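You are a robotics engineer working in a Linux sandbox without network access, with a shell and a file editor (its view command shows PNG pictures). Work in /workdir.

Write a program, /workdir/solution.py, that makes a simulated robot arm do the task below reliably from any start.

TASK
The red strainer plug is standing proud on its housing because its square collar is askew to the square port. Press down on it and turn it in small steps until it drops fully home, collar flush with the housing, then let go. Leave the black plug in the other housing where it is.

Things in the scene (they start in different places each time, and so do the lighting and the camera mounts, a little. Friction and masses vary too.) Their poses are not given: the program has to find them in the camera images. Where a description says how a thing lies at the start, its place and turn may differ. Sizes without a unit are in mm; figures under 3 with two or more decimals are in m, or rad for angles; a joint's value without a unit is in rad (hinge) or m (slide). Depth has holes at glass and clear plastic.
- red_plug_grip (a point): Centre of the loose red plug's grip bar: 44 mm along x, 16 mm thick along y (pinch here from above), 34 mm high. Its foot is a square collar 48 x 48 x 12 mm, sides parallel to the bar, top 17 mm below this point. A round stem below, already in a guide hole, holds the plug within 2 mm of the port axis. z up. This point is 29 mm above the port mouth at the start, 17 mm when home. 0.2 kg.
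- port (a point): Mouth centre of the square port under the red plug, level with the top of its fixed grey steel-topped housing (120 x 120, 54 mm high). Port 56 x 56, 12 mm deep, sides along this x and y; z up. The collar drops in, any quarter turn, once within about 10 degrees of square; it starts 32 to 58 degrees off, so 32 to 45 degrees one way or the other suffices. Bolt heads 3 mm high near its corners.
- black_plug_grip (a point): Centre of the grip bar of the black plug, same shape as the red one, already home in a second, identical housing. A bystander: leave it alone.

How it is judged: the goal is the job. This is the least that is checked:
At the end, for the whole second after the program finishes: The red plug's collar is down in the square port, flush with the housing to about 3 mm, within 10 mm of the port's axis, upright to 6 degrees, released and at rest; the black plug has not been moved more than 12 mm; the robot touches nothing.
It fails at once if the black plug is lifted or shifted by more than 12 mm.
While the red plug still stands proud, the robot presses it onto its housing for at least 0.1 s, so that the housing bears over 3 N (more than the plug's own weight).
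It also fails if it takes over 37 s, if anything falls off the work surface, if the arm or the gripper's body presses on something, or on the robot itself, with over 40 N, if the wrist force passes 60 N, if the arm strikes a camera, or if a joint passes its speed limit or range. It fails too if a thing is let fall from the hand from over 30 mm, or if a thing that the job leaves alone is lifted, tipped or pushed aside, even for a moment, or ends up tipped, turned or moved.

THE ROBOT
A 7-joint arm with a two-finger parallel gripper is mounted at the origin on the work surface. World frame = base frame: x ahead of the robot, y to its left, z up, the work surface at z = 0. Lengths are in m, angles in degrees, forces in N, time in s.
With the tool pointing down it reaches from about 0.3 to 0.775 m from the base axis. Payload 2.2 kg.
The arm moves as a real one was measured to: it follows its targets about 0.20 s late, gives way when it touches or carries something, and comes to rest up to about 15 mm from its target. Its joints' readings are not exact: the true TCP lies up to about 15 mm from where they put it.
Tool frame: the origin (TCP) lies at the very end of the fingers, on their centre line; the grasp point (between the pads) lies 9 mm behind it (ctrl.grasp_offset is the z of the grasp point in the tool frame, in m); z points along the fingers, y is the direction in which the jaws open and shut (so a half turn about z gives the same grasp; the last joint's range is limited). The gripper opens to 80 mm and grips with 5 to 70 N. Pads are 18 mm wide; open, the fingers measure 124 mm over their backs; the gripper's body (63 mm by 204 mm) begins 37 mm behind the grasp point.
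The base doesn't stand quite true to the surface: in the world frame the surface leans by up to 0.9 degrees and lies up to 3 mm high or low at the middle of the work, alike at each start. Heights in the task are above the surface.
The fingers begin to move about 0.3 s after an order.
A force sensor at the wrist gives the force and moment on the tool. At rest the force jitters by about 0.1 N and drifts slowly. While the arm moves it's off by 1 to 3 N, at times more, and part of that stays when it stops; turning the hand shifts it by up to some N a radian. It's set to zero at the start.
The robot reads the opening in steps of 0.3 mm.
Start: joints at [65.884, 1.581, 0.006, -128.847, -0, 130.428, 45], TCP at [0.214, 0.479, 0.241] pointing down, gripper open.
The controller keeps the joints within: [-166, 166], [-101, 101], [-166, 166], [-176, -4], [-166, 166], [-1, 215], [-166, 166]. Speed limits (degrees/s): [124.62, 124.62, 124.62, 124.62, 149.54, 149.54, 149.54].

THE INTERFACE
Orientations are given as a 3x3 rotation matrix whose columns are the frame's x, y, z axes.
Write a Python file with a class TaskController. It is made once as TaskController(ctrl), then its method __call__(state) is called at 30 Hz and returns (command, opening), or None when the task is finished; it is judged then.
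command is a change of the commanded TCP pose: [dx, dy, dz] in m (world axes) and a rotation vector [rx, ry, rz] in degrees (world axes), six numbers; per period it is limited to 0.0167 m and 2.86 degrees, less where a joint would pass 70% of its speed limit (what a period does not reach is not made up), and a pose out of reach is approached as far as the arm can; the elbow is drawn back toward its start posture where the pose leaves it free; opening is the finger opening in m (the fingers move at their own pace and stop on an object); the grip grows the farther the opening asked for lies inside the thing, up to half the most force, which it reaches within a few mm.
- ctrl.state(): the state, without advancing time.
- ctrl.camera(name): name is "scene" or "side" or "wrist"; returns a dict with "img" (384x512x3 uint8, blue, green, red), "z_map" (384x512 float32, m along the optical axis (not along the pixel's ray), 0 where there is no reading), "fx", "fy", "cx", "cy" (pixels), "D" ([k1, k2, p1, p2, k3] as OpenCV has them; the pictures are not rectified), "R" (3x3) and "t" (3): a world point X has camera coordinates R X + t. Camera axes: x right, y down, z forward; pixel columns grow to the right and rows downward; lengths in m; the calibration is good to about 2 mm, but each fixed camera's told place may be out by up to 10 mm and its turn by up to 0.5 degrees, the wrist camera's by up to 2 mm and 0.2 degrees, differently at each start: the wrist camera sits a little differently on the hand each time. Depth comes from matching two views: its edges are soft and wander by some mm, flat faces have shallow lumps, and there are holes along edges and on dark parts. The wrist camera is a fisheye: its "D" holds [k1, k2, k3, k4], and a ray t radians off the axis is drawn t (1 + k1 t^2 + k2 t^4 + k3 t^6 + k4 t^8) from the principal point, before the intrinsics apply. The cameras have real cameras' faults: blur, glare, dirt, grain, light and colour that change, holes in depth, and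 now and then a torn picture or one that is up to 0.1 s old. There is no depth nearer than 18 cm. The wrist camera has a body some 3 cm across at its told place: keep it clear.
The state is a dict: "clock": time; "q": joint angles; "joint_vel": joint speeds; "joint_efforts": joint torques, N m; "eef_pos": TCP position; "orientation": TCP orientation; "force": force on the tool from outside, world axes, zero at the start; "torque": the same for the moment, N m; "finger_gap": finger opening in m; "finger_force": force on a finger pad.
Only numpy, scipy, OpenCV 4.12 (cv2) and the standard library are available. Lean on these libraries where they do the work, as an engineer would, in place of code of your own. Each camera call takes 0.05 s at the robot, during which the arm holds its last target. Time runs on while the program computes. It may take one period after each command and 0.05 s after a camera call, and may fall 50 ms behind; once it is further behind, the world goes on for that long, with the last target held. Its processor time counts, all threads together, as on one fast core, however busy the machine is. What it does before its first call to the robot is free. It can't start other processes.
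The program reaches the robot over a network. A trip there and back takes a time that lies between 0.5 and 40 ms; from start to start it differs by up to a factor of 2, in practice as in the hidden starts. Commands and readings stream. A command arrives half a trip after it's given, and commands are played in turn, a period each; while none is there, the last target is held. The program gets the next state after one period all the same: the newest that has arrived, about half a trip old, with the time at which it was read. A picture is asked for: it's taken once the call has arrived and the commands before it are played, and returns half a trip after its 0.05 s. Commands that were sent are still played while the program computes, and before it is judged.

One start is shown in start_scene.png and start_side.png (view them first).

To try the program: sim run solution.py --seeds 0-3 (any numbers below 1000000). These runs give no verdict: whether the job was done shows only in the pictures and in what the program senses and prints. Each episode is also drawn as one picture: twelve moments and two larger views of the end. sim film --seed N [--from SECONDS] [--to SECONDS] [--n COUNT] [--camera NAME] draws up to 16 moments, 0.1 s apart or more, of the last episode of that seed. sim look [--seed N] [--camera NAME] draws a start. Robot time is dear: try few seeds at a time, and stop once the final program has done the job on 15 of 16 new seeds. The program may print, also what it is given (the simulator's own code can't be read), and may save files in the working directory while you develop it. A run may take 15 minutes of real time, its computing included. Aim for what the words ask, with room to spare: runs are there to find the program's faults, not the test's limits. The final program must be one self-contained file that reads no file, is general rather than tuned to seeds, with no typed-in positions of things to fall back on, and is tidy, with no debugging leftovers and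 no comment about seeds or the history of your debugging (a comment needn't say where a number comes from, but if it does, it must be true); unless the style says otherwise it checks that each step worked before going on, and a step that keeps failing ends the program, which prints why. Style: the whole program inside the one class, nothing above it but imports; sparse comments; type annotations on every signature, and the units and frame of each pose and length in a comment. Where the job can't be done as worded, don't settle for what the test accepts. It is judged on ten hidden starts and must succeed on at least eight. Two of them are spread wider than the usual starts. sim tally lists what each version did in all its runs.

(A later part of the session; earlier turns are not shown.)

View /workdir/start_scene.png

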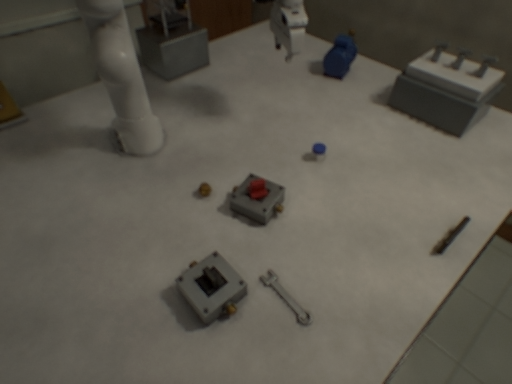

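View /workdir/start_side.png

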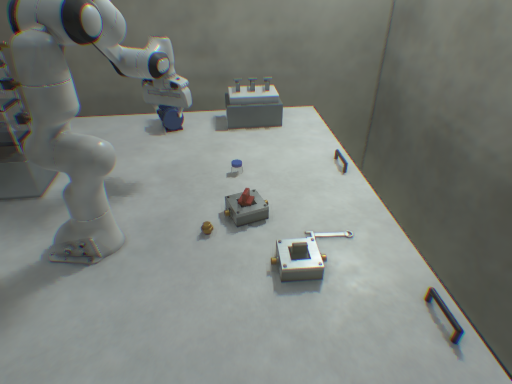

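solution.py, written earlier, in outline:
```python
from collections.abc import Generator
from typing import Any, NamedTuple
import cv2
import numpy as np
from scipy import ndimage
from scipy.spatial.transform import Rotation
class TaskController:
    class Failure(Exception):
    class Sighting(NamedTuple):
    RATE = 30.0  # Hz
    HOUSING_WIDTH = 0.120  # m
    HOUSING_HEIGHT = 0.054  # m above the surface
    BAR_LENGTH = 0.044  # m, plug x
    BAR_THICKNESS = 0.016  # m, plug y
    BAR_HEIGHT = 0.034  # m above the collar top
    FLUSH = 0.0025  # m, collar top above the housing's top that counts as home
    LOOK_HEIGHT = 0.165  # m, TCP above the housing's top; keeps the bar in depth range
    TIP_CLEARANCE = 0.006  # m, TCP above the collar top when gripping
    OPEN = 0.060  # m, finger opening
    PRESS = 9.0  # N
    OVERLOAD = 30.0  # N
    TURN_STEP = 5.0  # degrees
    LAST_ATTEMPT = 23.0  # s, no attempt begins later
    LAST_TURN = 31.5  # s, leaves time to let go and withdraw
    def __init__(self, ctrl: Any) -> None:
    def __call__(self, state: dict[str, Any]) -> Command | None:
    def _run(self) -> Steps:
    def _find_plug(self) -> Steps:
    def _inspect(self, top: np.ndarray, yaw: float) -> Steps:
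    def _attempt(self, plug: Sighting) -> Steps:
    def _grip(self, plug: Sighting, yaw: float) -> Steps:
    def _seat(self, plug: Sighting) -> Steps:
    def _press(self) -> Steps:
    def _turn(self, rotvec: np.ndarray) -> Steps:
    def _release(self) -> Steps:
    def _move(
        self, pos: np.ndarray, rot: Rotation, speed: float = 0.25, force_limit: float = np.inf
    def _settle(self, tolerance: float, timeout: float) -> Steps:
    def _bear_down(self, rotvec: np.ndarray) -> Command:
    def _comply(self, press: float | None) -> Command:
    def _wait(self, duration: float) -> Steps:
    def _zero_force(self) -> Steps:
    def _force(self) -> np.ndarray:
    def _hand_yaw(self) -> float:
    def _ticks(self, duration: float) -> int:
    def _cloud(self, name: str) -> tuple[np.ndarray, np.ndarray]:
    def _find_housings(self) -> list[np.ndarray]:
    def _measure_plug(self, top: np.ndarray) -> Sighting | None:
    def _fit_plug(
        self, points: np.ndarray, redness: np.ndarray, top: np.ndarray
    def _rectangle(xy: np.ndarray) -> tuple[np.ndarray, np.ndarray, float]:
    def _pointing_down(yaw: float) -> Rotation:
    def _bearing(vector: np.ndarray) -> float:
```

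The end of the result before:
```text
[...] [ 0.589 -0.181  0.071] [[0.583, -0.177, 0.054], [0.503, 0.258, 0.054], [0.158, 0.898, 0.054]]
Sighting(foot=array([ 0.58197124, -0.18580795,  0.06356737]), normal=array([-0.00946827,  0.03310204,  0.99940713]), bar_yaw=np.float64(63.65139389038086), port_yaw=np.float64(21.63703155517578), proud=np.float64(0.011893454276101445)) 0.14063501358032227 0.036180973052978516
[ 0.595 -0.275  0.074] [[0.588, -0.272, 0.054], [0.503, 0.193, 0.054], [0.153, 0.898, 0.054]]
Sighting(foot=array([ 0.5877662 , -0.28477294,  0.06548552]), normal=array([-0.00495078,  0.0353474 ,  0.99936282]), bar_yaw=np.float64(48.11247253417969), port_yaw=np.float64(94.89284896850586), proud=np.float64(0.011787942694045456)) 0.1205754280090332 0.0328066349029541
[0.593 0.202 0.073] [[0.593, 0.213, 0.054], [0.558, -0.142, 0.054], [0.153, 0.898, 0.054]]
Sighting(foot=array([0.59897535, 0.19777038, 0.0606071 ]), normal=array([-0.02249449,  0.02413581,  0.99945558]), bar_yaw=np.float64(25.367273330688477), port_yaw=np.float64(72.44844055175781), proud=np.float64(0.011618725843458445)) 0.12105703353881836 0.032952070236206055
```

```bash
cd /workdir; cat solution.py wrap.txt > dev.py; sim run dev.py --seeds 0-1
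cat > tr.py <<'E'
import pickle,sys,numpy as np
from scipy.spatial.transform import Rotation as R
np.set_printoptions(suppress=True,linewidth=220,formatter={'float':lambda x:'%6.1f'%x})
log,_=pickle.load(open(sys.argv[1],'rb')); k=int(sys.argv[2]); cmd=log[0][0]['eef_pos'].copy()
g=[l[4] for l in log if '_grip' in l[3]][-1]
for i,(s,r,f,n,_) in enumerate(log):
    if r: cmd+=r[0][:3]
    O=s['orientation']
    if i%k==0 and '_inspect' not in n: print('%5.2f'%s['clock'],'p',(s['eef_pos']-g)*1e3,'c',(cmd-g)*1e3,'yaw%6.1f'%np.degrees(np.arctan2(O[1,0],O[0,0])),np.degrees(-O[:2,2]),'F',f,'Tz%5.2f'%s['torque'][2],'%4.1f %3.0f'%(s['finger_gap']*1e3,s['finger_force']),n)
E
python3 tr.py $(ls data/r_*|tail -1) 5
```

```text
seed 0: ran (21.84 s, 0.05 s of it while the program computed)
  peaks (forces smoothed over 0.04 s; joint_speed as a share of its limit): {'wrist_N': 17.13, 'joint_speed': 0.29}
  printed:
    housings [[0.558, 0.128, 0.054], [0.608, -0.102, 0.054], [0.148, 0.898, 0.054]]
    3.2 3 (array([0.575 , 0.1136, 0.0612]), array([-0.019,  0.023,  1.   ]), 'bar 33.6 port 158.8 off 35.2 proud 11.8')
    4.7 3 (array([0.5754, 0.1126, 0.0607]), array([-0.019,  0.026,  0.999]), 'bar 36.6 port 68.9 off 32.3 proud 11.7')
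    20.2 4 (array([0.573 , 0.1112, 0.0606]), array([-0.019,  0.025,  1.   ]), 'bar 66.6 port 158.7 off 2.0 proud -0.2')
    Done: the collar is -0.2 mm from flush.
    data/r_1799216374449878708.pkl
seed 1: ran (23.83 s)
  peaks (forces smoothed over 0.04 s; joint_speed as a share of its limit): {'wrist_N': 13.01, 'joint_speed': 0.45}
  printed:
    housings [[0.583, -0.177, 0.054], [0.503, 0.258, 0.054], [0.158, 0.888, 0.054]]
    4.2 3 (array([ 0.5829, -0.1858,  0.0637]), array([-0.01 ,  0.035,  0.999]), 'bar 63.1 port 21.3 off -41.8 proud 11.9')
    6.6 3 (array([ 0.5814, -0.1875,  0.0631]), array([-0.01 ,  0.036,  0.999]), 'bar 60.9 port 21.5 off -39.4 proud 11.9')
    22.3 3 (array([ 0.5824, -0.1888,  0.0631]), array([-0.01 ,  0.036,  0.999]), 'bar 20.0 port 21.4 off 1.4 proud -0.2')
    Done: the collar is -0.2 mm from flush.
    data/r_1799216375390560010.pkl
seed 0 drawn, picture: /workdir/pics/film_8_0.png
seed 1 drawn, picture: /workdir/pics/film_8_1.png
2 run
 6.97 p [   4.1    4.2  140.5] c [   1.6    1.1  147.6] yaw  61.9 [  -0.9   -0.5] F [  -0.2   -0.0   -0.0] Tz 0.01 80.1   0 _grip/_zero_force
 7.14 p [   4.1    4.2  140.5] c [   1.4    1.1  135.0] yaw  62.0 [  -0.9   -0.5] F [   0.1    0.0    0.0] Tz-0.00 80.1   0 _grip/_move
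 7.31 p [   3.9    4.1  140.1] c [   0.8    1.3  105.9] yaw  62.0 [  -0.8   -0.5] F [   0.1   -0.1    1.0] Tz 0.00 73.8   0 _grip/_move
 7.47 p [   1.6    4.0  127.8] c [   0.2    1.4   72.9] yaw  62.1 [  -0.4   -0.4] F [   0.2   -0.1    2.4] Tz-0.01 60.9   0 _grip/_move
 7.64 p [  -0.4    3.1   96.7] c [  -0.3    1.5   48.8] yaw  62.0 [  -0.4    0.1] F [  -1.0   -0.3    0.5] Tz 0.00 60.0   0 _grip/_move
 7.81 p [  -2.3    2.5   62.6] c [  -0.4    1.6   44.0] yaw  61.5 [  -0.2    0.6] F [  -0.6    0.5    0.2] Tz 0.00 60.0   0 _grip/_settle/_wait
 7.97 p [  -2.7    2.3   43.4] c [  -0.4    1.6   44.0] yaw  61.2 [  -0.0    0.9] F [   0.2    0.2   -0.6] Tz-0.01 60.0   0 _grip/_settle/_wait
 8.14 p [  -2.4    2.4   41.2] c [   0.3    1.3   44.9] yaw  61.2 [  -0.1    0.9] F [   0.1   -0.0    0.1] Tz-0.01 60.0   0 _grip/_settle
 8.31 p [  -1.7    2.0   41.5] c [   0.9    1.0   45.9] yaw  61.1 [  -0.2    1.1] F [  -0.2    0.2    0.3] Tz 0.01 60.0   0 _grip/_settle
 8.47 p [  -1.0    1.1   41.9] c [   1.1    1.0   46.0] yaw  61.0 [  -0.4    1.5] F [   0.1   -0.0   -0.2] Tz 0.00 60.0   0 _grip/_move
 8.64 p [  -0.4    0.7   42.2] c [   1.2    0.8   41.4] yaw  60.9 [  -0.5    1.7] F [  -0.2    0.0    0.2] Tz 0.01 60.0   0 _grip/_move
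 8.81 p [  -0.1    0.7   42.3] c [   1.3    0.6   33.3] yaw  60.8 [  -0.5    1.8] F [   0.0    0.1    0.1] Tz 0.01 60.0   0 _grip/_move
 8.97 p [   0.3    0.5   40.9] c [   1.4    0.2   23.5] yaw  60.8 [  -0.6    1.9] F [  -0.4   -0.2    0.3] Tz-0.00 60.0   0 _grip/_move
 9.14 p [   0.3    0.5   33.4] c [   1.5   -0.1   13.9] yaw  60.8 [  -0.7    1.9] F [  -0.0    0.2    0.6] Tz-0.01 60.0   0 _grip/_move
 9.31 p [  -0.1    0.5   22.6] c [   1.5   -0.4    6.4] yaw  60.8 [  -0.6    1.9] F [   0.2    0.2   -0.1] Tz-0.01 60.0   0 _grip/_move
 9.47 p [  -0.6    0.5   12.6] c [   1.6   -0.5    2.7] yaw  60.8 [  -0.6    2.0] F [  -0.2   -0.1   -0.1] Tz 0.01 60.0   0 _grip/_move
 9.64 p [  -1.0    0.6    6.0] c [   1.6   -0.5    2.5] yaw  60.8 [  -0.5    2.0] F [  -0.1   -0.2   -0.2] Tz-0.01 60.0   0 _grip/_settle/_wait
 9.81 p [  -1.2    0.6    4.0] c [   1.7   -0.6    2.2] yaw  60.8 [  -0.5    2.0] F [  -0.1   -0.1    0.1] Tz-0.00 60.0   0 _grip/_settle
 9.97 p [  -1.1    0.6    4.0] c [   2.1   -0.8    0.6] yaw  60.8 [  -0.5    2.0] F [  -0.2    0.1    0.1] Tz-0.01 60.0   0 _grip/_settle
10.14 p [  -1.0    0.5    3.9] c [   2.5   -1.1   -1.0] yaw  60.8 [  -0.6    2.0] F [  -0.0   -0.2    0.3] Tz-0.02 60.0   0 _grip/_settle
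10.31 p [  -1.0    0.5    2.9] c [   2.9   -1.3   -2.3] yaw  60.8 [  -0.6    2.0] F [   0.1   -0.2    0.1] Tz 0.00 60.0   0 _grip/_settle
10.47 p [  -1.1    0.5    1.2] c [   3.3   -1.5   -3.1] yaw  60.8 [  -0.6    2.1] F [   0.2   -0.1    0.0] Tz-0.01 60.0   0 _grip/_settle
10.64 p [  -1.3    0.6   -0.2] c [   3.8   -1.7   -3.2] yaw  60.9 [  -0.5    2.1] F [   0.1   -0.2   -0.0] Tz 0.01 60.0   0 _grip/_settle
10.81 p [  -1.4    0.6   -0.8] c [   4.4   -1.9   -3.0] yaw  60.9 [  -0.5    2.1] F [  -0.1   -0.0    0.0] Tz-0.01 60.0   0 _grip/_settle
10.97 p [  -1.3    0.6   -0.8] c [   4.9   -2.2   -2.7] yaw  60.9 [  -0.5    2.1] F [   0.1   -0.1    0.4] Tz 0.01 60.0   0 _grip/_settle
11.14 p [  -1.3    0.6   -0.8] c [   5.4   -2.4   -2.4] yaw  60.9 [  -0.5    2.1] F [   0.2    0.0    0.1] Tz-0.00 60.0   0 _grip/_settle
11.31 p [  -1.1    0.5   -0.6] c [   5.8   -2.6   -2.2] yaw  60.9 [  -0.6    2.1] F [  -0.0    0.1    0.1] Tz 0.00 60.0   0 _grip/_zero_force
11.47 p [  -0.5    0.3   -0.1] c [   5.8   -2.6   -2.2] yaw  60.9 [  -0.6    2.1] F [  -0.1   -0.1    0.0] Tz-0.00 60.0   0 _grip
11.64 p [  -0.3    0.3    0.1] c [   5.8   -2.6   -2.2] yaw  60.9 [  -0.7    2.1] F [   0.0   -0.0    0.1] Tz 0.00 60.0   0 _grip
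11.81 p [  -0.3    0.3    0.1] c [   5.8   -2.6   -2.2] yaw  60.9 [  -0.7    2.1] F [  -0.2    0.0   -0.0] Tz 0.01 58.7   0 _grip
11.97 p [  -0.3    0.3    0.1] c [   5.8   -2.6   -2.2] yaw  60.9 [  -0.7    2.1] F [  -0.2    0.0    0.0] Tz-0.01 44.3   0 _grip
12.14 p [  -0.3    0.3    0.1] c [   5.8   -2.6   -2.2] yaw  60.9 [  -0.7    2.1] F [  -0.2    0.0   -0.0] Tz 0.02 27.6   0 _grip
12.31 p [  -0.2    0.2    0.1] c [   5.8   -2.6   -3.0] yaw  60.9 [  -0.7    2.1] F [  -0.4    0.2    0.3] Tz-0.00 15.7  35 _seat/_press
12.47 p [  -0.2    0.2    0.1] c [   5.8   -2.6   -5.1] yaw  60.9 [  -0.7    2.1] F [  -0.5    0.0    0.9] Tz 0.01 15.7  35 _seat/_press
12.64 p [  -0.2    0.2    0.1] c [   5.8   -2.6   -7.0] yaw  60.8 [  -0.7    2.1] F [  -0.9    0.1    2.0] Tz-0.00 15.7  35 _seat/_press
12.81 p [  -0.2    0.2    0.0] c [   5.8   -2.6   -8.6] yaw  60.8 [  -0.7    2.1] F [  -1.1    0.4    3.1] Tz 0.02 15.7  35 _seat/_press
12.97 p [  -0.3    0.2    0.0] c [   5.8   -2.6   -9.9] yaw  60.8 [  -0.7    2.1] F [  -1.2    0.2    3.8] Tz 0.00 15.7  35 _seat/_press
13.14 p [  -0.3    0.2   -0.0] c [   5.8   -2.6  -11.1] yaw  60.8 [  -0.7    2.1] F [  -1.5    0.5    4.9] Tz-0.00 15.7  35 _seat/_press
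13.31 p [  -0.3    0.2   -0.0] c [   5.8   -2.6  -12.0] yaw  60.8 [  -0.7    2.1] F [  -1.7    0.5    5.4] Tz-0.00 15.7  35 _seat/_press
13.47 p [  -0.3    0.2   -0.0] c [   5.8   -2.6  -12.8] yaw  60.8 [  -0.7    2.1] F [  -2.2    0.7    6.0] Tz 0.01 15.7  35 _seat/_press
13.64 p [  -0.3    0.2   -0.1] c [   5.8   -2.6  -13.5] yaw  60.8 [  -0.7    2.1] F [  -2.3    0.8    6.4] Tz 0.01 15.7  35 _seat/_press
13.81 p [  -0.3    0.2   -0.1] c [   5.7   -2.6  -14.1] yaw  60.8 [  -0.7    2.1] F [  -2.5    0.9    6.8] Tz 0.01 15.7  35 _seat/_press
13.97 p [  -0.3    0.2   -0.1] c [   5.6   -2.6  -14.6] yaw  60.8 [  -0.7    2.1] F [  -2.3    0.7    7.3] Tz-0.00 15.7  35 _seat/_press
14.14 p [  -0.3    0.2   -0.1] c [   5.5   -2.6  -15.0] yaw  60.8 [  -0.7    2.1] F [  -2.9    0.9    7.5] Tz-0.01 15.7  35 _seat/_press
14.31 p [  -0.3    0.2   -0.1] c [   5.3   -2.6  -15.3] yaw  60.8 [  -0.7    2.1] F [  -2.7    1.0    7.8] Tz 0.03 15.7  35 _seat/_turn
14.47 p [   0.2    0.1   -0.1] c [   5.3   -2.6  -15.7] yaw  59.3 [  -0.8    2.1] F [  -2.0    1.0    7.3] Tz 0.08 15.7  35 _seat/_turn
14.64 p [   0.5    0.0   -0.1] c [   5.3   -2.6  -16.1] yaw  57.1 [  -0.9    2.2] F [  -1.4    0.7    7.9] Tz 0.04 15.7  35 _seat/_turn
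14.81 p [   0.6   -0.0   -0.1] c [   5.3   -2.6  -16.4] yaw  56.3 [  -0.9    2.2] F [  -1.1    0.3    7.6] Tz 0.05 15.7  35 _seat/_turn
14.97 p [   0.9   -0.1   -0.1] c [   5.3   -2.6  -16.6] yaw  54.2 [  -0.9    2.2] F [  -1.1    0.5    8.2] Tz 0.03 15.7  35 _seat/_turn
15.14 p [   1.0   -0.2   -0.1] c [   5.3   -2.6  -16.8] yaw  52.2 [  -0.9    2.3] F [  -1.4    0.1    8.3] Tz 0.06 15.7  35 _seat/_turn
15.31 p [   1.1   -0.3   -0.1] c [   5.3   -2.6  -17.0] yaw  51.2 [  -0.9    2.3] F [  -1.3    0.8    7.9] Tz 0.06 15.7  35 _seat/_turn
15.47 p [   1.2   -0.5   -0.1] c [   5.3   -2.6  -17.2] yaw  48.9 [  -0.8    2.5] F [  -1.3    0.3    8.6] Tz 0.07 15.7  35 _seat/_turn
15.64 p [   1.3   -0.6   -0.1] c [   5.3   -2.6  -17.3] yaw  47.3 [  -0.8    2.6] F [  -1.8    0.3    8.3] Tz 0.07 15.7  35 _seat/_turn
15.81 p [   1.3   -0.7   -0.1] c [   5.3   -2.6  -17.5] yaw  46.1 [  -0.8    2.6] F [  -1.3    1.0    8.3] Tz 0.07 15.7  35 _seat/_turn
15.97 p [   1.5   -0.7   -0.1] c [   5.3   -2.6  -17.6] yaw  43.7 [  -0.8    2.8] F [  -1.5    0.5    8.7] Tz 0.05 15.7  35 _seat/_turn
16.14 p [   1.5   -0.6   -0.1] c [   5.3   -2.6  -17.7] yaw  42.4 [  -0.8    2.8] F [  -1.8    0.8    8.6] Tz 0.08 15.7  35 _seat/_turn
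16.31 p [   1.6   -0.5   -0.2] c [   5.3   -2.6  -17.8] yaw  41.0 [  -0.7    2.9] F [  -2.0    1.7    9.0] Tz 0.06 15.7  35 _seat/_turn
16.48 p [   1.6   -0.1   -0.3] c [   5.1   -2.6  -17.8] yaw  38.6 [  -0.7    3.0] F [  -3.7    1.8    8.9] Tz 0.05 15.7  35 _seat/_turn
16.64 p [   1.7    0.2   -0.4] c [   4.8   -2.5  -17.7] yaw  37.4 [  -0.7    3.0] F [  -3.0    2.2    9.1] Tz 0.03 15.7  35 _seat/_turn
16.81 p [   1.8    0.5   -0.5] c [   4.4   -2.4  -17.7] yaw  35.7 [  -0.7    3.0] F [  -4.4    3.0    9.4] Tz 0.06 15.7  35 _seat/_turn
16.98 p [   1.8    0.8   -0.5] c [   3.8   -2.3  -17.5] yaw  33.4 [  -0.6    3.1] F [  -5.3    2.6    9.8] Tz 0.05 15.7  35 _seat/_turn
17.14 p [   1.8    1.0   -0.6] c [   3.1   -2.1  -17.3] yaw  32.6 [  -0.6    3.1] F [  -5.9    3.5    9.8] Tz 0.07 15.7  35 _seat/_turn
17.31 p [   1.8    1.4   -0.8] c [   2.3   -1.8  -17.2] yaw  30.4 [  -0.6    3.1] F [  -5.4    3.3    9.0] Tz 0.04 15.7  35 _seat/_turn
17.48 p [   0.8    1.5   -3.1] c [   2.0   -1.7  -18.3] yaw  28.3 [  -0.4    3.1] F [   0.4   -0.1   -1.3] Tz 0.00 15.7  35 _seat/_turn
17.64 p [  -0.8    0.2  -11.5] c [   1.8   -1.5  -19.7] yaw  27.1 [  -0.1    3.1] F [  -1.0    0.3    1.2] Tz 0.03 15.7  35 _seat/_turn
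17.81 p [  -0.9   -0.3  -11.6] c [   1.7   -1.5  -20.8] yaw  24.8 [  -0.1    3.1] F [  -2.1    1.2    4.7] Tz 0.04 15.7  35 _seat/_turn
17.98 p [  -0.9   -0.3  -11.6] c [   1.7   -1.5  -22.1] yaw  23.1 [  -0.1    3.1] F [  -2.1    1.0    4.5] Tz 0.03 15.7  35 _seat/_press
18.14 p [  -0.9   -0.3  -11.6] c [   1.7   -1.5  -23.1] yaw  22.6 [  -0.1    3.1] F [  -2.2    0.9    4.9] Tz 0.05 15.7  35 _seat/_press
18.31 p [  -0.9   -0.3  -11.6] c [   1.6   -1.5  -24.0] yaw  22.5 [  -0.1    3.1] F [  -2.3    0.9    5.6] Tz 0.05 15.7  35 _seat/_press
18.48 p [  -0.9   -0.3  -11.7] c [   1.5   -1.5  -24.7] yaw  22.4 [  -0.1    3.1] F [  -2.7    0.9    6.4] Tz 0.05 15.7  35 _seat/_press
18.64 p [  -0.9   -0.3  -11.7] c [   1.4   -1.5  -25.4] yaw  22.4 [  -0.1    3.1] F [  -2.7    0.9    6.6] Tz 0.06 15.7  35 _seat/_press
18.81 p [  -0.9   -0.3  -11.7] c [   1.2   -1.5  -25.9] yaw  22.3 [  -0.1    3.1] F [  -3.0    0.9    6.9] Tz 0.07 15.7  35 _seat/_press
18.98 p [  -0.9   -0.3  -11.7] c [   1.0   -1.5  -26.4] yaw  22.3 [  -0.1    3.1] F [  -2.9    0.8    7.2] Tz 0.05 15.7  35 _seat/_press
19.14 p [  -0.9   -0.3  -11.7] c [   0.8   -1.5  -25.0] yaw  22.2 [  -0.1    3.1] F [  -3.0    0.8    7.6] Tz 0.06 15.7  35 _release
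19.31 p [  -0.9   -0.2  -11.7] c [   0.6   -1.5  -23.1] yaw  22.2 [  -0.1    3.1] F [  -3.1    0.6    7.7] Tz 0.06 15.7  35 _release
19.48 p [  -0.9   -0.2  -11.7] c [   0.4   -1.5  -21.3] yaw  22.2 [  -0.1    3.0] F [  -2.9    0.8    7.5] Tz 0.05 15.7  35 _release
19.64 p [  -0.9   -0.3  -11.8] c [   0.2   -1.5  -19.7] yaw  22.1 [  -0.1    3.0] F [  -3.2    0.4    8.2] Tz 0.06 15.7  35 _release/_wait
19.81 p [  -1.0   -0.3  -11.8] c [   0.2   -1.5  -19.7] yaw  22.1 [  -0.1    2.9] F [  -3.1    0.3    8.0] Tz 0.07 15.7  35 _release/_wait
19.98 p [  -1.0   -0.3  -11.8] c [   0.2   -1.5  -19.7] yaw  22.0 [  -0.2    2.9] F [  -3.2    0.4    7.9] Tz 0.07 15.7  35 _release/_wait
20.14 p [  -2.4   -0.2  -15.0] c [   0.2   -1.5  -19.7] yaw  21.9 [   0.1    2.8] F [  -1.0   -0.1    0.3] Tz 0.01 28.3   0 _release/_wait
20.31 p [  -3.5    0.1  -17.5] c [   0.2   -1.5  -19.7] yaw  21.8 [   0.3    2.7] F [  -0.9   -0.1   -0.3] Tz-0.01 44.9   0 _release/_wait
20.48 p [  -3.5    0.3  -17.7] c [   0.2   -1.5  -15.4] yaw  21.8 [   0.3    2.6] F [  -0.9    0.0   -0.1] Tz-0.01 58.7   0 _release/_move
20.64 p [  -3.5    0.4  -17.7] c [   0.2   -1.5    4.9] yaw  21.7 [   0.3    2.6] F [  -1.0    0.0   -0.1] Tz-0.01 60.0   0 _release/_move
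20.81 p [  -0.9   -0.3  -13.3] c [   0.2   -1.5   28.1] yaw  21.7 [  -0.1    2.7] F [  -1.4   -0.4   -0.9] Tz-0.01 60.0   0 _release/_move
20.98 p [   2.8   -0.9    4.7] c [   0.2   -1.5   39.3] yaw  21.7 [  -0.7    2.8] F [  -1.0   -0.2   -0.2] Tz 0.01 60.0   0 _release/_move
```

View /workdir/pics/film_8_0.png

```bash
cd /workdir; python3 tr.py $(ls data/r_*|head -1) 6 | grep -v _grip/; cat > off2.py <<'E'
import pickle,sys,numpy as np
from solution import TaskController as T
for f in sys.argv[1:]:
    log,shots=pickle.load(open(f,'rb')); print(f)
    class C:
        def state(s): return log[0][0]
        def camera(s,n): return next(it)[2]
    class U(T):
        def _rectangle(s,xy):
            r=T._rectangle(xy); out.append((len(xy),(r[1]*1e3).round(1).tolist(),round(r[2],1))); return r
    it=iter(shots); t=U(C()); h=t._find_housings()[0]
    for n,c,_ in shots[4:]:
        out=[]; r=t._fit_plug(*t._cloud(n),h); print('  ',round(c,1),r is not None,out)
        if r: h=r.foot
E
python3 off2.py data/r_*
```

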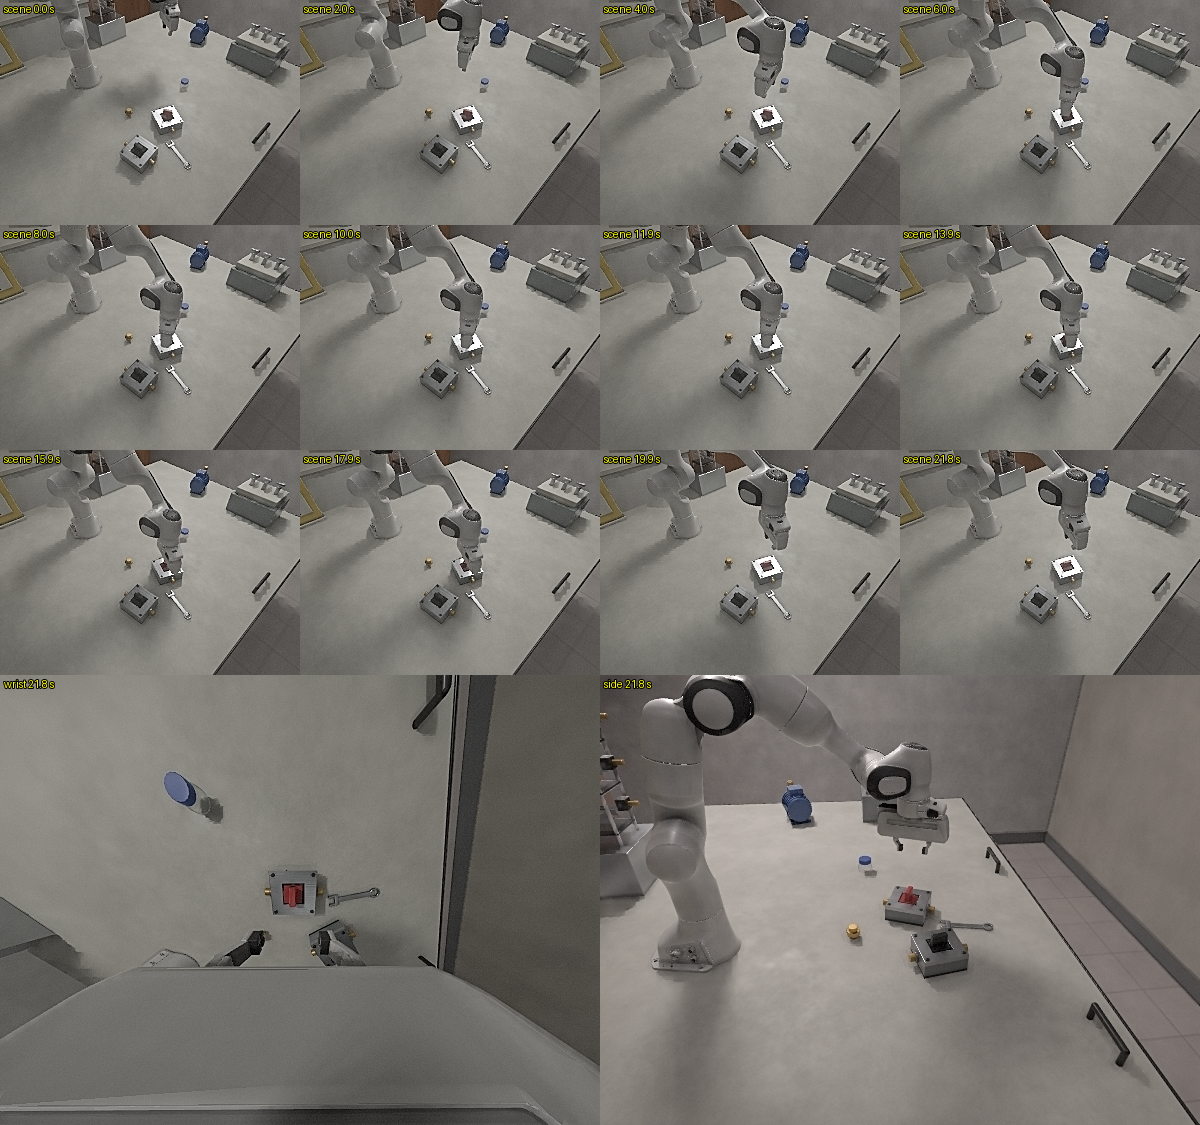

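```text
 9.51 p [  -0.3   -0.2    0.1] c [   6.9    0.6   -2.3] yaw  36.9 [  -1.2    1.4] F [   0.0    0.0   -0.3] Tz 0.00 60.0   0 _grip
 9.71 p [   0.0   -0.2    0.3] c [   6.9    0.6   -2.3] yaw  36.9 [  -1.2    1.4] F [   0.1   -0.1   -0.3] Tz-0.01 60.0   0 _grip
 9.91 p [   0.0   -0.2    0.2] c [   6.9    0.6   -2.3] yaw  36.9 [  -1.2    1.4] F [  -0.1   -0.2   -0.2] Tz 0.01 56.5   0 _grip
10.11 p [   0.0   -0.2    0.2] c [   6.9    0.6   -2.3] yaw  37.0 [  -1.2    1.4] F [  -0.2   -0.1   -0.1] Tz 0.01 37.7   0 _grip
10.31 p [  -0.1    0.5    0.1] c [   6.7    0.6   -2.3] yaw  37.0 [  -1.2    1.3] F [  -4.4    1.5    3.5] Tz-0.03 17.6   3 _grip
10.51 p [  -0.4    2.2   -0.1] c [   6.7    0.6   -4.9] yaw  37.2 [  -1.2    1.3] F [  -1.2    0.8    0.6] Tz 0.02 15.7  35 _seat/_press
10.71 p [  -0.4    2.2   -0.1] c [   6.7    0.6   -7.2] yaw  37.2 [  -1.2    1.3] F [  -1.7    0.7    1.8] Tz 0.01 15.7  35 _seat/_press
10.91 p [  -0.4    2.2   -0.2] c [   6.7    0.6   -9.1] yaw  37.2 [  -1.2    1.3] F [  -1.8    0.7    3.2] Tz-0.01 15.7  35 _seat/_press
11.11 p [  -0.5    2.2   -0.2] c [   6.7    0.6  -10.6] yaw  37.2 [  -1.2    1.3] F [  -2.6    0.7    4.2] Tz 0.01 15.7  35 _seat/_press
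11.31 p [  -0.5    2.2   -0.3] c [   6.5    0.6  -11.9] yaw  37.2 [  -1.2    1.3] F [  -2.8    0.7    4.9] Tz-0.02 15.7  35 _seat/_press
11.51 p [  -0.5    2.2   -0.3] c [   6.3    0.6  -13.0] yaw  37.3 [  -1.2    1.3] F [  -3.0    0.6    5.7] Tz-0.04 15.7  35 _seat/_press
11.71 p [  -0.5    2.2   -0.3] c [   6.0    0.6  -13.9] yaw  37.3 [  -1.2    1.3] F [  -3.4    0.6    6.6] Tz-0.04 15.7  35 _seat/_press
11.91 p [  -0.5    2.2   -0.3] c [   5.6    0.6  -14.5] yaw  37.3 [  -1.2    1.3] F [  -3.7    0.4    7.1] Tz-0.04 15.7  35 _seat/_press
12.11 p [  -0.5    2.2   -0.3] c [   5.2    0.6  -15.1] yaw  37.3 [  -1.2    1.3] F [  -3.7    0.4    7.3] Tz-0.06 15.7  35 _seat/_press
12.31 p [  -0.5    2.2   -0.3] c [   4.7    0.6  -15.5] yaw  37.4 [  -1.2    1.3] F [  -4.0    0.1    7.8] Tz-0.06 15.7  35 _seat/_turn
12.51 p [  -0.5    2.2   -0.4] c [   4.0    0.6  -15.6] yaw  38.6 [  -1.2    1.6] F [  -6.7   -0.3   10.9] Tz-0.12 15.7  35 _seat/_turn
12.71 p [  -0.5    2.0   -0.4] c [   2.3    0.6  -14.1] yaw  39.8 [  -1.2    1.5] F [  -9.2   -1.2   14.1] Tz-0.17 15.7  35 _seat/_turn
12.91 p [  -0.7    1.6   -0.5] c [   0.8    0.6  -12.8] yaw  41.5 [  -1.2    1.6] F [  -8.0   -1.5   12.5] Tz-0.18 15.7  35 _seat/_turn
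13.11 p [  -0.8    1.5   -0.5] c [  -0.4    0.6  -11.9] yaw  43.9 [  -1.2    1.6] F [  -6.7   -0.7   11.3] Tz-0.15 15.7  35 _seat/_turn
13.31 p [  -0.9    1.5   -0.5] c [  -1.4    0.6  -11.4] yaw  45.1 [  -1.2    1.6] F [  -5.7   -1.2   10.5] Tz-0.16 15.7  35 _seat/_turn
13.51 p [  -0.9    1.5   -0.6] c [  -2.3    0.6  -11.0] yaw  47.9 [  -1.2    1.6] F [  -5.4   -0.2    9.9] Tz-0.10 15.7  35 _seat/_turn
13.71 p [  -0.9    1.6   -0.6] c [  -3.0    0.6  -10.8] yaw  49.1 [  -1.3    1.5] F [  -4.9   -0.9    9.7] Tz-0.12 15.7  35 _seat/_turn
13.91 p [  -1.0    1.8   -0.6] c [  -3.7    0.6  -10.6] yaw  51.6 [  -1.4    1.5] F [  -4.6   -0.8    9.6] Tz-0.09 15.7  35 _seat/_turn
14.11 p [  -1.0    1.7   -0.7] c [  -4.3    0.6  -10.5] yaw  53.3 [  -1.4    1.5] F [  -4.1   -0.4    9.3] Tz-0.11 15.7  35 _seat/_turn
14.31 p [  -1.1    1.7   -0.7] c [  -4.8    0.6  -10.5] yaw  55.1 [  -1.5    1.5] F [  -3.9   -0.5    9.2] Tz-0.09 15.7  35 _seat/_turn
14.51 p [  -1.2    1.6   -0.8] c [  -5.2    0.6  -10.5] yaw  57.5 [  -1.5    1.4] F [  -3.7   -0.2    9.2] Tz-0.10 15.7  35 _seat/_turn
14.71 p [  -1.2    1.6   -0.9] c [  -5.6    0.6  -10.6] yaw  58.8 [  -1.6    1.4] F [  -3.5   -0.7    8.5] Tz-0.11 15.7  35 _seat/_turn
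14.91 p [  -1.4    1.4   -1.3] c [  -5.9    0.6  -11.0] yaw  61.5 [  -1.7    1.3] F [  -2.9   -0.6    6.7] Tz-0.08 15.7  35 _seat/_turn
15.11 p [  -1.6    1.4   -1.8] c [  -5.9    0.6  -12.3] yaw  62.7 [  -1.8    1.2] F [  -0.1    0.7   -1.0] Tz-0.01 15.7  35 _seat/_turn
15.31 p [  -4.7    2.6   -9.7] c [  -5.9    0.6  -15.6] yaw  65.4 [  -1.5    1.2] F [   0.8    0.8   -2.4] Tz 0.01 15.7  35 _seat/_turn
15.51 p [  -4.6    2.2  -12.6] c [  -5.9    0.6  -18.0] yaw  67.1 [  -1.6    1.2] F [  -1.8    0.2    3.5] Tz-0.02 15.7  35 _seat/_press
15.71 p [  -4.6    2.2  -12.6] c [  -5.9    0.6  -19.7] yaw  67.4 [  -1.6    1.2] F [  -1.4   -0.1    3.5] Tz-0.03 15.7  35 _seat/_press
15.91 p [  -4.6    2.2  -12.6] c [  -5.9    0.6  -21.4] yaw  67.4 [  -1.6    1.2] F [  -1.5   -0.1    3.2] Tz-0.04 15.7  35 _seat/_press
16.11 p [  -4.6    2.2  -12.6] c [  -5.9    0.6  -23.1] yaw  67.5 [  -1.6    1.2] F [  -1.5   -0.4    3.4] Tz-0.05 15.7  35 _seat/_press
16.31 p [  -4.7    2.2  -12.7] c [  -5.9    0.6  -24.5] yaw  67.5 [  -1.6    1.2] F [  -2.1   -0.4    4.9] Tz-0.04 15.7  35 _seat/_press
16.51 p [  -4.7    2.1  -12.7] c [  -6.0    0.6  -25.5] yaw  67.6 [  -1.6    1.2] F [  -2.8    0.1    6.2] Tz-0.06 15.7  35 _seat/_press
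16.71 p [  -4.7    2.1  -12.7] c [  -6.3    0.6  -26.1] yaw  67.6 [  -1.6    1.2] F [  -3.0    0.3    7.3] Tz-0.04 15.7  35 _seat/_press
16.91 p [  -4.6    2.1  -12.8] c [  -6.6    0.6  -26.5] yaw  67.7 [  -1.7    1.1] F [  -3.4    0.3    8.3] Tz-0.03 15.7  35 _seat/_press
17.11 p [  -4.6    2.1  -12.8] c [  -7.0    0.6  -24.0] yaw  67.7 [  -1.7    1.1] F [  -3.5    0.6    8.2] Tz-0.03 15.7  35 _release
17.31 p [  -4.6    2.1  -12.8] c [  -7.3    0.6  -21.5] yaw  67.7 [  -1.7    1.2] F [  -3.5    0.5    7.9] Tz-0.05 15.7  35 _release
17.51 p [  -4.6    2.1  -12.8] c [  -7.6    0.6  -19.1] yaw  67.8 [  -1.7    1.2] F [  -3.1    0.3    7.8] Tz-0.04 15.7  35 _release
17.71 p [  -4.6    2.1  -12.8] c [  -7.6    0.6  -19.1] yaw  67.9 [  -1.7    1.2] F [  -2.8    0.5    6.5] Tz-0.03 15.7  35 _release/_wait
17.91 p [  -4.7    2.0  -12.9] c [  -7.6    0.6  -19.1] yaw  67.9 [  -1.7    1.3] F [  -0.9    0.7   -0.1] Tz-0.00 17.0   0 _release/_wait
18.11 p [  -7.1    0.0  -16.2] c [  -7.6    0.6  -19.1] yaw  67.9 [  -1.3    1.4] F [  -0.9    0.4   -0.3] Tz 0.01 34.9   0 _release/_wait
18.31 p [  -7.3   -0.4  -16.8] c [  -7.6    0.6  -18.6] yaw  68.0 [  -1.3    1.5] F [  -0.8    0.2    0.1] Tz 0.00 54.9   0 _release/_move
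18.51 p [  -7.3   -0.2  -16.8] c [  -7.6    0.6    0.7] yaw  68.0 [  -1.3    1.5] F [  -0.9    0.4   -0.1] Tz 0.01 60.0   0 _release/_move
18.71 p [  -5.4    0.1  -12.7] c [  -7.6    0.6   28.7] yaw  68.1 [  -1.7    1.5] F [  -0.8    0.6   -0.9] Tz-0.01 60.0   0 _release/_move
data/r_1799216374449878708.pkl
   3.2 True [(2316, [119.7, 119.5], 158.8), (263, [42.5, 15.7], 31.3)]
   3.2 True [(2207, [120.3, 119.2], 159.2), (258, [41.9, 15.7], 35.5)]
   3.2 True [(2432, [120.2, 119.7], 158.7), (255, [43.4, 15.3], 33.6)]
   4.7 True [(2061, [119.9, 119.8], 69.5), (226, [42.8, 14.3], 32.5)]
   4.7 True [(1830, [120.1, 119.1], 158.9), (224, [42.0, 15.2], 36.6)]
   4.7 True [(2217, [120.3, 119.9], 68.4), (224, [42.1, 15.6], 37.5)]
   20.2 False [(1590, [120.5, 98.0], 158.4), (201, [40.4, 13.5], 66.6)]
   20.2 True [(2602, [120.1, 119.6], 158.7), (206, [42.1, 13.6], 66.6)]
   20.2 True [(2215, [119.9, 119.4], 68.6), (201, [40.9, 14.7], 66.8)]
   20.2 True [(2536, [120.4, 120.3], 68.7), (202, [42.3, 14.6], 65.8)]
data/r_1799216375390560010.pkl
   4.2 True [(2731, [120.4, 120.2], 21.7), (264, [42.4, 16.7], 62.5)]
   4.2 True [(2736, [120.2, 119.8], 21.3), (266, [41.8, 16.4], 64.1)]
   4.2 True [(2754, [120.8, 120.0], 21.2), (267, [42.4, 16.7], 63.1)]
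   6.6 True [(2478, [120.7, 119.8], 21.5), (221, [41.3, 14.5], 61.2)]
   6.6 True [(2445, [120.5, 120.0], 111.4), (222, [42.1, 14.5], 60.2)]
   6.6 True [(2449, [120.8, 120.6], 111.7), (226, [43.0, 14.4], 60.9)]
   22.3 True [(2737, [120.8, 120.0], 21.6), (205, [43.0, 15.0], 20.0)]
   22.3 True [(2795, [120.9, 119.9], 21.4), (199, [42.1, 14.9], 24.5)]
   22.3 True [(2624, [120.8, 120.6], 21.2), (201, [40.0, 15.1], 20.0)]
```

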